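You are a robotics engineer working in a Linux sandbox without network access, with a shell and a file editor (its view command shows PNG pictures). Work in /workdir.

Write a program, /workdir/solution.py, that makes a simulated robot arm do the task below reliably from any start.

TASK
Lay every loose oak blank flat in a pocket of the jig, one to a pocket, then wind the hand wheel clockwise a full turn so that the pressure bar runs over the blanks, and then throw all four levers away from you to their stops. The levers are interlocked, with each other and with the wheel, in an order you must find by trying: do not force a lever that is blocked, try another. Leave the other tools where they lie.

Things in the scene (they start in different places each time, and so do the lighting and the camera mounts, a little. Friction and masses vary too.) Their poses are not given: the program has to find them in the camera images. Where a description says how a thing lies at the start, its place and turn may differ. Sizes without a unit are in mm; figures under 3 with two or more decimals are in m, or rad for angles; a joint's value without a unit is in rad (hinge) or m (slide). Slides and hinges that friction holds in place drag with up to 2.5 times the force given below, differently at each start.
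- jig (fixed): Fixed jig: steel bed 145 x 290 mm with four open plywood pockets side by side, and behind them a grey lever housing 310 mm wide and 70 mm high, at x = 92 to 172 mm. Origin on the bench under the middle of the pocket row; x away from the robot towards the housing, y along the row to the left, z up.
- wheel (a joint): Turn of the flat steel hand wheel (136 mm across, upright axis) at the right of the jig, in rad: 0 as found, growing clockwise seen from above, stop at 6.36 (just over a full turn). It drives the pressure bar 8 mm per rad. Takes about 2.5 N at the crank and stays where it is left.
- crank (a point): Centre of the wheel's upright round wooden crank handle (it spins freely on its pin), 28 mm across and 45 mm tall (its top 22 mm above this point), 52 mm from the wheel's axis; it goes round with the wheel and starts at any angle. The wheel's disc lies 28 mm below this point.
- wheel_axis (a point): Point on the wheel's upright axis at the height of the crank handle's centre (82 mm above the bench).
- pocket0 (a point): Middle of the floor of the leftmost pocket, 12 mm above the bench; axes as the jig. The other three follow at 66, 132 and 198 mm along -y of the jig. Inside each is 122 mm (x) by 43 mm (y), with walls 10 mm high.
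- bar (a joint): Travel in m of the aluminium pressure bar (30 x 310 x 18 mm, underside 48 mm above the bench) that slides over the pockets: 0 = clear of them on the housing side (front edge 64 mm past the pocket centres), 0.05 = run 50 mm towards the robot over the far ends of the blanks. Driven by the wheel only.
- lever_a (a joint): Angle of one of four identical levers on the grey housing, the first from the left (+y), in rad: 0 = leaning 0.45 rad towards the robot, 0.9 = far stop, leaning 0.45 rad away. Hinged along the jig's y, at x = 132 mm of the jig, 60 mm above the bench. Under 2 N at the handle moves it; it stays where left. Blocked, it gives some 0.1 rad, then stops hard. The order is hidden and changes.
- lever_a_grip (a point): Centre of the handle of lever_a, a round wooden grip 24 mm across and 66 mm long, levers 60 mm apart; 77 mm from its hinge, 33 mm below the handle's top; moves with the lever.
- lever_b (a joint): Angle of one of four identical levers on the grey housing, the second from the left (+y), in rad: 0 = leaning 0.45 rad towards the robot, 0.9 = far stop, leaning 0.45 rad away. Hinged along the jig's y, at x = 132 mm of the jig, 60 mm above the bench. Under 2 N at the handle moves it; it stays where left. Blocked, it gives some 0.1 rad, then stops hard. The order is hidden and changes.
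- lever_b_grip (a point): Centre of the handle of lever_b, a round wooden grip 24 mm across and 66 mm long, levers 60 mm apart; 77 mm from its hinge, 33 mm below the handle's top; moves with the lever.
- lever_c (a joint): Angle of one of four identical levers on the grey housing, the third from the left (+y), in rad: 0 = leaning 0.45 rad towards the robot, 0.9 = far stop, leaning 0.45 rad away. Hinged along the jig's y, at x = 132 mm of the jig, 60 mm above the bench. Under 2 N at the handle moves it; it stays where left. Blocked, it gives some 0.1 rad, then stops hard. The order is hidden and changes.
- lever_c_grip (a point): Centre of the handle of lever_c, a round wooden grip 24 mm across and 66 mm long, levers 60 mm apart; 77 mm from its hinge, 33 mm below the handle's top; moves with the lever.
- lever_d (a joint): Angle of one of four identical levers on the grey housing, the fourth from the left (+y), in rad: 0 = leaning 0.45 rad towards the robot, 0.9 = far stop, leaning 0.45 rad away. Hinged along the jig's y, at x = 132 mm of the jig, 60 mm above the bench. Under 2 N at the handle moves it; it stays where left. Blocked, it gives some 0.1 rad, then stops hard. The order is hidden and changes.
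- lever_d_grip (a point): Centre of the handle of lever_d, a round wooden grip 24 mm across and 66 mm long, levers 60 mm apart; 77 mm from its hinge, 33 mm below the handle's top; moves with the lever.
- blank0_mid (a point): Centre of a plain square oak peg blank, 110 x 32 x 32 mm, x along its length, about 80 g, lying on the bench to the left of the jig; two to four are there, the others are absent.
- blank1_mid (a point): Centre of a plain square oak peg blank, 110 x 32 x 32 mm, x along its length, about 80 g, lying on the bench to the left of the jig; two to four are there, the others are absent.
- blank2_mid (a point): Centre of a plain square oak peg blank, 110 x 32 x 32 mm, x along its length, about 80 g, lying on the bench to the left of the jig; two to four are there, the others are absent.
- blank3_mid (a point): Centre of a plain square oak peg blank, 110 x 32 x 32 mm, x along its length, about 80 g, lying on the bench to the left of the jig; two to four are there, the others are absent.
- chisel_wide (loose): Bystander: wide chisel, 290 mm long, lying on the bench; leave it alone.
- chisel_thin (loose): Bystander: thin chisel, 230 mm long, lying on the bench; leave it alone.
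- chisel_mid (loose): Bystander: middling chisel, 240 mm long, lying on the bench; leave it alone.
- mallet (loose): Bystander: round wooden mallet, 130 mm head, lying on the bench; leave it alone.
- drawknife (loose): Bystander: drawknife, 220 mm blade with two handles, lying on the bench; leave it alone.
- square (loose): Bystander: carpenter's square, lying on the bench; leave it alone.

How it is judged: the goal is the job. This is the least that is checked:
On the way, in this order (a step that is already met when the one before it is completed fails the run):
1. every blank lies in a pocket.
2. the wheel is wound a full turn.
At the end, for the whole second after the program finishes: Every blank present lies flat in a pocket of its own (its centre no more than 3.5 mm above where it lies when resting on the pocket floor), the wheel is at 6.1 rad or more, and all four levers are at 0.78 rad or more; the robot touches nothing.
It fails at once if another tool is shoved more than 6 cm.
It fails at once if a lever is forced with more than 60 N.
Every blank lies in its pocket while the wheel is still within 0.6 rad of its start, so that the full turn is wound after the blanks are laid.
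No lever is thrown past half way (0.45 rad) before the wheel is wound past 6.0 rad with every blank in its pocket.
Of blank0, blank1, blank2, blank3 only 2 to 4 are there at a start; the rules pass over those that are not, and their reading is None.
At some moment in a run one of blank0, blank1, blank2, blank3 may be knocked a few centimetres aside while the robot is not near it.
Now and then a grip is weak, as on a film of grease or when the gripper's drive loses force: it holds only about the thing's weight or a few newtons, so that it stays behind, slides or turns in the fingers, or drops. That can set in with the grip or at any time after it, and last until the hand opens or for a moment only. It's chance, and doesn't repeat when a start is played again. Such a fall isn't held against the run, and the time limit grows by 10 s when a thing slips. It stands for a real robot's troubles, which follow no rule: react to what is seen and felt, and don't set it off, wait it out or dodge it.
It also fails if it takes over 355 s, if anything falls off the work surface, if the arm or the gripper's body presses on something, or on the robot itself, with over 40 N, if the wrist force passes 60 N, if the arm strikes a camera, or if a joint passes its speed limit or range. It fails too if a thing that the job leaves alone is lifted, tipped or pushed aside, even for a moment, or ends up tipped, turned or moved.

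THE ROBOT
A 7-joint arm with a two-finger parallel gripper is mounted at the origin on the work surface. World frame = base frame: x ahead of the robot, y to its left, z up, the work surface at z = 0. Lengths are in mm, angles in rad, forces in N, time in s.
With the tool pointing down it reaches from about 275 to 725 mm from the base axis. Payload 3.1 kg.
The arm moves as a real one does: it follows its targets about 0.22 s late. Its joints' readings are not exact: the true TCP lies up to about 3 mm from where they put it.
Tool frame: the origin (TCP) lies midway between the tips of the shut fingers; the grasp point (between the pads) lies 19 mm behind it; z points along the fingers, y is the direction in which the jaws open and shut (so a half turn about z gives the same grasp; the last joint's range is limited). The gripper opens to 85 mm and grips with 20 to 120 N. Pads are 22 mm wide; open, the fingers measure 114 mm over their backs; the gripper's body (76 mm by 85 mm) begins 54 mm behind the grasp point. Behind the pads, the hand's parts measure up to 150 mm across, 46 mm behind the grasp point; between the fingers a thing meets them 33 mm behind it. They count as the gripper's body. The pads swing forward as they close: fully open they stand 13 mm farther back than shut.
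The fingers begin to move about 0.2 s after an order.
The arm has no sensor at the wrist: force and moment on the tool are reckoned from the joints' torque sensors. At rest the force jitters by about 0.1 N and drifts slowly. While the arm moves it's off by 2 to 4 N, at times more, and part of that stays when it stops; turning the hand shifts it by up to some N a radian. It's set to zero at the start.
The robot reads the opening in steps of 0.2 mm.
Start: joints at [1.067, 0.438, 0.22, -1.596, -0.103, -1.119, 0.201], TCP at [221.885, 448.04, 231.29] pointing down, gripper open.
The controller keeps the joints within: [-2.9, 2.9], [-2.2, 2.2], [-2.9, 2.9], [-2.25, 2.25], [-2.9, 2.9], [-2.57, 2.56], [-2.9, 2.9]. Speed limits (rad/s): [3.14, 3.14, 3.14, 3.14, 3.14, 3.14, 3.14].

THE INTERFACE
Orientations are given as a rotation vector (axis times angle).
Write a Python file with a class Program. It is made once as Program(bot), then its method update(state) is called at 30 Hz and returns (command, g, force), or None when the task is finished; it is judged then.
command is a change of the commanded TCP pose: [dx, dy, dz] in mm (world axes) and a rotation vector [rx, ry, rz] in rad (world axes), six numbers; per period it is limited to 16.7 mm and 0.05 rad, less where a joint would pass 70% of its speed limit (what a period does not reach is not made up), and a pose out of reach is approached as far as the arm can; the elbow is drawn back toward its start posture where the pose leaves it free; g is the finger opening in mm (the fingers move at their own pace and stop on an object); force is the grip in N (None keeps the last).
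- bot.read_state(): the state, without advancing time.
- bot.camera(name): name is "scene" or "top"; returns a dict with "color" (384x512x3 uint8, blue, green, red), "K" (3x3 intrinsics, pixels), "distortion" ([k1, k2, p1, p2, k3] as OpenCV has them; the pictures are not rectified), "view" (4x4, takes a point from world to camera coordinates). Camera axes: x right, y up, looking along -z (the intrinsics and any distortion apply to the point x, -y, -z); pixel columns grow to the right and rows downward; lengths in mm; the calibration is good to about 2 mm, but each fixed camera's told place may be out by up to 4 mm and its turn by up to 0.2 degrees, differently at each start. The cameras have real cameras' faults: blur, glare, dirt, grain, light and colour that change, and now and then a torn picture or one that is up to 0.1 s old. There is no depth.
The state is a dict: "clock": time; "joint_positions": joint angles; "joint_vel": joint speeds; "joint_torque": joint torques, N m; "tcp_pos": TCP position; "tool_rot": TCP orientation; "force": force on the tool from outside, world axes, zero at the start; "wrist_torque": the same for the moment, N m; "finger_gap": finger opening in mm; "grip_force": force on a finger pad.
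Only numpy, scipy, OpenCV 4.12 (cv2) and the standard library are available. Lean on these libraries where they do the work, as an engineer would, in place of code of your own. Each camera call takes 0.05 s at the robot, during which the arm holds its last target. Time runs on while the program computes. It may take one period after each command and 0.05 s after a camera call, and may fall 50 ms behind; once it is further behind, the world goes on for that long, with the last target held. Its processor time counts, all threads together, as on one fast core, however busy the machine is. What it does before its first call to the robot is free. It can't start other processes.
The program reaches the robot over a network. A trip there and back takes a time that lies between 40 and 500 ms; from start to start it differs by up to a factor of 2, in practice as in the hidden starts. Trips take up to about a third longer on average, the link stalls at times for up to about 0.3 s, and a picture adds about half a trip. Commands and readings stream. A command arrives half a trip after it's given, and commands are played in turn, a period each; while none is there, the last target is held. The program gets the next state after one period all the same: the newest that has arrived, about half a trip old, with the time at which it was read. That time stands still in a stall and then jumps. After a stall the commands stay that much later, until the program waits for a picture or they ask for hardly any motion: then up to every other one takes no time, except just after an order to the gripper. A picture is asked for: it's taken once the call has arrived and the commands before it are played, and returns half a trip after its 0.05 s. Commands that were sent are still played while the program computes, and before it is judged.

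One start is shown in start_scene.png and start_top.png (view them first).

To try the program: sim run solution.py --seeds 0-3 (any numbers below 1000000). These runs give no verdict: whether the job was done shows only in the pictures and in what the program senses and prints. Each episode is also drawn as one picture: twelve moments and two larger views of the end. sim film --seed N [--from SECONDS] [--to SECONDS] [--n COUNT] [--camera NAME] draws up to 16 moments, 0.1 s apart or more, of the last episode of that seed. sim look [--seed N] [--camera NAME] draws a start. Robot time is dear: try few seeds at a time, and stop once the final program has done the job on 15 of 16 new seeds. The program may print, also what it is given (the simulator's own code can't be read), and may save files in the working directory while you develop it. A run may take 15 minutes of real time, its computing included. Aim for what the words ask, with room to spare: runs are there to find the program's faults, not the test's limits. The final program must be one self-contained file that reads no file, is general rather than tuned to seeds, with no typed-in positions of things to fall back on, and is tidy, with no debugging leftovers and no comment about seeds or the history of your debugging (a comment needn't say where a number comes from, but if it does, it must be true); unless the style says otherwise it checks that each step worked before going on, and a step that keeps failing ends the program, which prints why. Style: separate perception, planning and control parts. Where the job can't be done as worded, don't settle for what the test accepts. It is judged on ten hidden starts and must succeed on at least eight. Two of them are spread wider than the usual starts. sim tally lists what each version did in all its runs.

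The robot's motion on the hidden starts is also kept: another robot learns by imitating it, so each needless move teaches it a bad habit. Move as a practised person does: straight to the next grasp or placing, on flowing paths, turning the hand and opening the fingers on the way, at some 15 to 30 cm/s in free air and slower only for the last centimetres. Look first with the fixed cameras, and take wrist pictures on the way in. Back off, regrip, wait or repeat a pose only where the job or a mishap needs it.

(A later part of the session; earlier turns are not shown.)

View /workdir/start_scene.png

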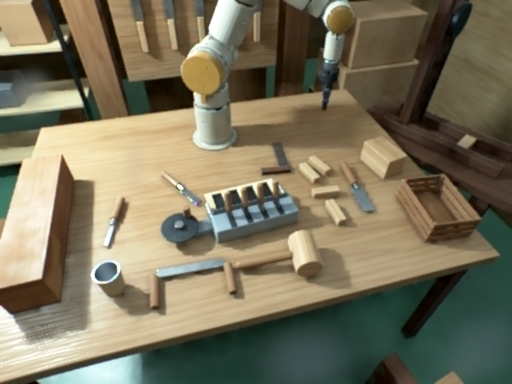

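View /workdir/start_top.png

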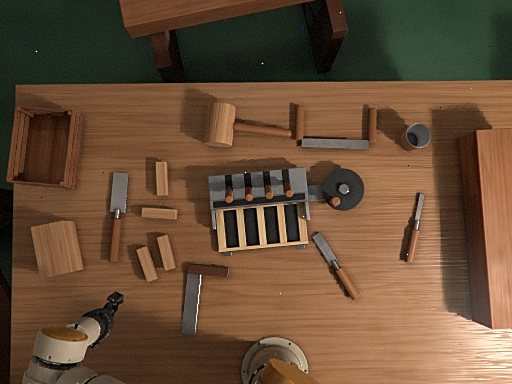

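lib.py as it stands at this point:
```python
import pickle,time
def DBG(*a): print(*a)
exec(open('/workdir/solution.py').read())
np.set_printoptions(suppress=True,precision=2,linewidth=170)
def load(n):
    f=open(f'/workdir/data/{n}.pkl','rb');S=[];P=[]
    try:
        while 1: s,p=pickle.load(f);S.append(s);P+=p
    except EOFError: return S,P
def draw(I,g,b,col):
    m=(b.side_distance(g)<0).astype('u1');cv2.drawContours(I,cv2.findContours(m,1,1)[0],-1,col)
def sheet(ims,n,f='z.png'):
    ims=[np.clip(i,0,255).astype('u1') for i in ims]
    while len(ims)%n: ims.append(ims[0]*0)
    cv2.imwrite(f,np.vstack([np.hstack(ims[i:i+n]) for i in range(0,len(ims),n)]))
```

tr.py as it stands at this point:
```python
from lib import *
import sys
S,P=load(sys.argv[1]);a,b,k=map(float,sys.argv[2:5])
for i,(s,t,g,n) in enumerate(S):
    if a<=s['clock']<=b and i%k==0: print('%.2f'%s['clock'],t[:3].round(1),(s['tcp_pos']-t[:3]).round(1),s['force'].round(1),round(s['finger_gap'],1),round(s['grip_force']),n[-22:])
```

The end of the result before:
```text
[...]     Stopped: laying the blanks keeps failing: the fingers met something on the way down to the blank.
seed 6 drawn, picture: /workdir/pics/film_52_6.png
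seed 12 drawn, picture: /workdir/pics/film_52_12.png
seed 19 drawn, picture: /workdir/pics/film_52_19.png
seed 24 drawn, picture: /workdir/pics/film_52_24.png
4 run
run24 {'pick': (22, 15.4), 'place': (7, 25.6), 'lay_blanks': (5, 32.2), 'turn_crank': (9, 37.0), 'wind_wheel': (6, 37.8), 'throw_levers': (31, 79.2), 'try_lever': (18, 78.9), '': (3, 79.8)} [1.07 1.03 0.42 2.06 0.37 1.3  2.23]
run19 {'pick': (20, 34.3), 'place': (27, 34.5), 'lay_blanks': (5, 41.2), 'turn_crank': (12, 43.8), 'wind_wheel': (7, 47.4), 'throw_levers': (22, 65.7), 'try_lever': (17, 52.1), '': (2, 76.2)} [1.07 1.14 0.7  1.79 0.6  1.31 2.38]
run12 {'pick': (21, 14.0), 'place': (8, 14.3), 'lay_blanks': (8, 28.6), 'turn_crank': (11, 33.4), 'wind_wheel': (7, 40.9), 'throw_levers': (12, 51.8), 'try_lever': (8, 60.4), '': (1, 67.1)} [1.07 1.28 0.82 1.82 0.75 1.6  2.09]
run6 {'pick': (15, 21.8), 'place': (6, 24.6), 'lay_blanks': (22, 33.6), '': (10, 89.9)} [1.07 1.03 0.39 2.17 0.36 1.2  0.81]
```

```bash
cd /workdir; cat > t7.py <<'E'
from lib import *
import sys
ims=[]
for a in sys.argv[1:]:
    n,t=a.split(':');S,P=load(n);v=View([p[2] for p in P[:3]]);v.shift=find_camera_shift(v);j=find_jig(v)
    w=View([min((p for p in P if p[1]=='top'),key=lambda p:abs(p[0]-float(t)))[2]],v.shift)
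    g=Frame().grid(-span(-800,-150,1.4),-span(-650,150,1.4),32.);I=w.sample(g).clip(0,255).astype('u1')
    for b in find_bench_blanks(w,j): draw(I,g,b,(0,255,0));print(a,round(b.x),round(b.y),np.subtract(*outline_colours(w,b))[...,1].mean(1))
    for b in find_tools(v,j,find_bench_blanks(v,j)): draw(I,g,b,(255,0,0))
    ims.append(I)
sheet(ims,3)
E
python3 t7.py run6:0 run6:26.7 run6:84 run19:29.3 run12:0 run12:18.4; python3 tr.py run12 19 29 8;python3 tr.py run12 31.5 33.5 5; python3 tr.py run6 30.5 33.8 5
```

View /workdir/z.png

```text
run6:0 443 447 [1.57 0.98 1.5  1.1  0.83 1.32]
run6:0 457 227 [2.48 0.99 2.33 1.03 1.36 0.81]
run6:0 512 332 [2.13 1.23 2.48 1.11 0.35 1.01]
run6:26.7 451 490 [1.82 1.04 1.53 0.96 1.34 1.81]
run6:26.7 446 60 [0.4  0.32 0.56 0.11 0.37 1.33]
run6:84 452 491 [2.   0.94 2.31 0.95 1.45 1.72]
run19:29.3 365 431 [0.75 1.32 0.62 0.81 1.08 0.63]
run19:29.3 291 171 [0.26 0.72 0.19 0.7  0.13 0.75]
run12:0 377 350 [0.85 0.61 0.74 0.67 0.41 0.87]
run12:0 546 424 [1.01 1.05 1.01 1.16 0.67 0.64]
run12:0 611 323 [0.75 1.18 0.93 1.32 0.92 0.47]
run12:18.4 619 438 [0.71 1.1  0.69 1.27 0.54 0.33]
19.17 [547.4  89.   79.3] [  0.1   0.2 -49.5] [-0.9  2.   1.4] 46.0 0 ext/pick/travel/follow
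19.43 [545.5 114.4 104.8] [ -0.7 -27.4 -43.3] [-1.4  1.8  0.2] 46.0 0 ext/pick/travel/follow
19.70 [540.3 183.2 105. ] [  6.4 -83.8  -7.6] [-0.1 -0.2 -0.1] 48.4 0 ext/pick/travel/follow
19.97 [544.  256.4 105. ] [  0.5 -99.1   2.8] [-1.6  1.4  0.1] 55.9 0 ext/pick/travel/follow
20.23 [569.1 325.5 105. ] [-25.1 -95.6   2.9] [0.8 2.4 0.3] 55.9 0 ext/pick/travel/follow
20.50 [599.3 392.6 105. ] [-36.7 -93.2   2.8] [ 0.4  2.4 -0.9] 55.9 0 ext/pick/travel/follow
20.77 [618.4 435.1  96.3] [-25.9 -66.4  11.7] [ 0.3  0.3 -0.4] 55.9 0 ext/pick/travel/follow
21.03 [619.5 437.5  70.4] [ -5.  -10.2  32.1] [0.6 1.3 0.8] 55.9 0 ext/pick/travel/follow
21.51 [619.5 437.5  56.2] [-2.6 -5.3 17.7] [0.6 1.8 1.8] 55.9 0 wer_beside/move/follow
21.77 [619.5 437.5  27.8] [-2.8 -4.6 35.2] [-0.3  2.1  2.1] 55.9 0 wer_beside/move/follow
22.04 [619.5 437.5  14. ] [-2.1 -3.7 25.9] [0.9 2.5 1.5] 55.9 0 wer_beside/arrive/wait
22.31 [619.5 437.5  14. ] [-2.3 -5.9  4.3] [-0.6  3.   0.9] 55.9 0 wer_beside/arrive/wait
22.57 [619.5 437.5  14. ] [-2.5 -5.   1.8] [0.4 1.5 0.2] 55.9 0 wer_beside/arrive/wait
22.84 [619.5 437.5  14. ] [-3.  -5.2  0.1] [0.3 1.9 0.7] 55.9 0 wer_beside/arrive/wait
23.31 [619.5 437.5  14. ] [-2.4 -4.9  1.6] [-0.2  1.1 -1.2] 44.1 0 next/pick/gripped/wait
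23.57 [619.5 437.5  17.9] [-2.4 -4.7 -2. ] [ 0.1  1.2 -0.8] 31.6 20 next/place/move/follow
23.84 [619.5 437.5  66. ] [ -2.4  -4.3 -49. ] [ 0.3  1.2 -3.4] 31.6 20 next/place/move/follow
24.11 [615.  422.4 102.7] [  0.6  11.  -53. ] [ 1.2  1.9 -3.8] 31.6 20 next/place/move/follow
24.38 [597.3 362.5 105. ] [18.4 64.1 -7.5] [ 1.7  2.3 -1. ] 31.6 20 next/place/move/follow
24.64 [576.4 291.5 105. ] [27.8 91.3  5.4] [1.4 5.4 0.8] 31.6 20 next/place/move/follow
24.91 [555.5 220.6 105. ] [29.3 91.5  6.7] [ 1.1  2.8 -1.4] 31.6 20 next/place/move/follow
25.18 [538.4 162.5 101.5] [25.5 77.8 10.2] [-0.9  2.7 -0.4] 31.6 20 next/place/move/follow
25.44 [536.8 154.2  71.4] [ 8.4 20.2 39.1] [-1.1  1.2 -0.8] 31.6 20 next/place/move/follow
25.71 [543.2 154.7  50.5] [-2.5 -3.5 42.8] [-2.1  4.1  3.5] 31.6 20 next/place/move/follow
25.98 [545.9 154.9  42.5] [-8.9 -5.8 16.1] [-2.6  2.7  0.8] 31.6 20 next/place/arrive/wait
26.24 [545.9 154.9  42.5] [-2.4 -5.4  3.7] [-0.8  1.   1.3] 31.6 20 next/place/arrive/wait
26.51 [545.9 154.9  42.5] [-2.  -4.8  2.6] [-1.   0.9  1.3] 31.6 20 next/place/arrive/wait
26.77 [545.9 154.9  42.5] [-2.3 -4.7  2.1] [-1.1  1.1  1.8] 31.6 20 next/place/arrive/wait
27.04 [545.9 154.9  41.1] [-2.3 -4.6  3.4] [-1.   1.2  1.7] 31.6 20 next/place/move/follow
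27.31 [545.9 154.9  38.9] [-2.3 -4.6  4.6] [-0.5  1.5  1.3] 31.6 20 next/place/move/follow
27.57 [545.9 154.9  36.8] [-2.4 -4.6  4.7] [-0.5  1.5  1.3] 31.6 20 next/place/move/follow
27.84 [545.9 154.9  34.7] [-2.3 -4.6  4.8] [-0.7  2.1  1.4] 31.6 20 next/place/move/follow
28.11 [545.9 154.9  32.6] [-2.2 -4.6  4.9] [-0.9  1.9  4. ] 31.6 21 next/place/move/follow
28.38 [543.9 150.5  41. ] [-0.5  0.4 -5.9] [-0.7  3.6  2. ] 31.6 21 s/lay_next/let_go/wait
28.64 [543.9 150.5  41. ] [-0.9 -2.3 -2. ] [-0.4  3.3  0.9] 38.7 0 s/lay_next/let_go/wait
28.91 [543.9 150.5  68.7] [ -2.9  -4.9 -26.9] [0.4 2.2 0.2] 46.0 0 to_crank/travel/follow
31.53 [ 654.7 -155.1  108.7] [-3.6 -5.  13.7] [-2.6  1.6  0.8] 0.0 0 wer_beside/move/follow
31.70 [ 654.7 -155.1   90.8] [-2.3 -5.1 30.2] [-2.9  1.6  1.3] 0.0 0 wer_beside/move/follow
31.87 [ 654.7 -155.1   84. ] [ 1.2 -5.4 28.7] [-0.9  1.7  2.1] 0.0 0 wer_beside/arrive/wait
32.03 [ 654.7 -155.1   84. ] [-2.5 -6.5 10.8] [-1.6  1.4  3. ] 0.0 0 wer_beside/arrive/wait
32.20 [ 654.7 -155.1   84. ] [-2.4 -4.8  3.6] [-0.9  1.7  2.7] 0.0 0 wer_beside/arrive/wait
32.37 [ 654.7 -155.1   84. ] [-1.8 -4.9  3.1] [-1.3  1.1  2.7] 0.0 0 wer_beside/arrive/wait
32.53 [ 654.7 -155.1   84. ] [-2.1 -5.   2.5] [-1.   1.7  2. ] 0.0 0 wer_beside/arrive/wait
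32.58 [ 654.7 -155.1   84. ] [-2.1 -5.1  2.4] [-0.7  1.7  1.8] 0.0 0 wer_beside/arrive/wait
32.87 [ 661.7 -155.    84. ] [-9.4 -5.4  2.1] [-1.  2.  2.] 0.0 0 heel/turn_crank/follow
33.03 [ 679.3 -159.2   84. ] [-27.2  -1.    1.7] [-0.8  0.5  2.6] 0.0 0 heel/turn_crank/follow
33.20 [ 694.3 -169.1   84. ] [-35.4  13.6  -0.8] [-3.   0.3 -0. ] 0.0 0 heel/turn_crank/follow
33.37 [ 705.1 -183.6   84. ] [-30.7  27.6  -1.1] [-5.9  3.2  3.3] -0.0 2 heel/turn_crank/follow
30.59 [450.9 490.5  66. ] [-0.7 -3.5  6.3] [ 0.9 -2.5  1.3] 55.9 0 _next/pick/move/follow
30.75 [450.9 490.5  48.3] [ 0.2 -1.1 23. ] [ 1.  -3.2  1.4] 55.9 0 _next/pick/move/follow
30.84 [450.9 490.5  34.6] [ 0.5 -0.4 36. ] [ 1.4 -3.1  1.5] 55.9 0 _next/pick/move/follow
31.09 [450.9 490.5  34. ] [ 0.4  2.2 21. ] [ 0.6 -1.3  1.8] 55.9 0 _next/pick/arrive/wait
31.26 [450.9 490.5  34. ] [-0.4  2.  10.3] [ 0.7 -2.5  2.1] 55.9 0 _next/pick/arrive/wait
31.43 [450.9 490.5  34. ] [-0.7  0.2  1.7] [ 0.3 -1.8  1.3] 55.9 0 _next/pick/arrive/wait
31.59 [450.9 490.5  33.3] [-0.   0.6  1.5] [-0.4 -2.2  1.2] 55.9 0 wer_beside/move/follow
31.76 [450.9 490.5  32.1] [0.  0.2 2.5] [-0.6 -2.1  1.2] 55.9 0 wer_beside/move/follow
31.93 [450.9 490.5  30.8] [0.1 0.  3.6] [-0.8 -1.8  1.3] 55.9 0 wer_beside/move/follow
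32.09 [450.9 490.5  29.5] [-0.6  0.3  3.6] [-0.1 -2.2  1.8] 55.9 0 wer_beside/move/follow
32.26 [450.9 490.5  28.2] [-1.2  1.   3.7] [-0.  -2.8  1.7] 55.9 0 wer_beside/move/follow
32.42 [450.9 490.5  26.9] [-0.5  0.4  3.7] [-0.6 -2.2  2. ] 55.9 0 wer_beside/move/follow
32.59 [450.9 490.5  25.6] [-0.1  0.1  3.7] [-0.7 -1.6  2.2] 55.9 0 wer_beside/move/follow
32.76 [450.9 490.5  24.2] [-0.  -0.   3.7] [-0.7 -1.8  2.4] 55.9 0 wer_beside/move/follow
32.92 [450.9 490.5  22.9] [ 0.  -0.   3.7] [-0.1 -1.2  2.3] 55.9 0 wer_beside/move/follow
33.09 [450.9 490.5  21.6] [-0.  -0.   3.7] [ 0.2 -1.7  2. ] 55.9 0 wer_beside/move/follow
33.26 [451.  490.5  34.6] [  0.2   0.1 -10. ] [-1.7 -2.4  9. ] 55.9 4 r_beside/recoil/follow
33.42 [451.  490.5  45.7] [  0.7   0.6 -21.3] [-3.4 -4.  18.3] 56.1 8 y_blanks/travel/follow
33.59 [451.  490.5  79. ] [  1.    0.9 -54.7] [-3.  -5.5 21.1] 56.1 10 y_blanks/travel/follow
33.76 [450.3 489.9 118.3] [ -0.2  -0.6 -90.1] [ 0.5 -1.7 -0.4] 55.9 0 y_blanks/travel/follow
```

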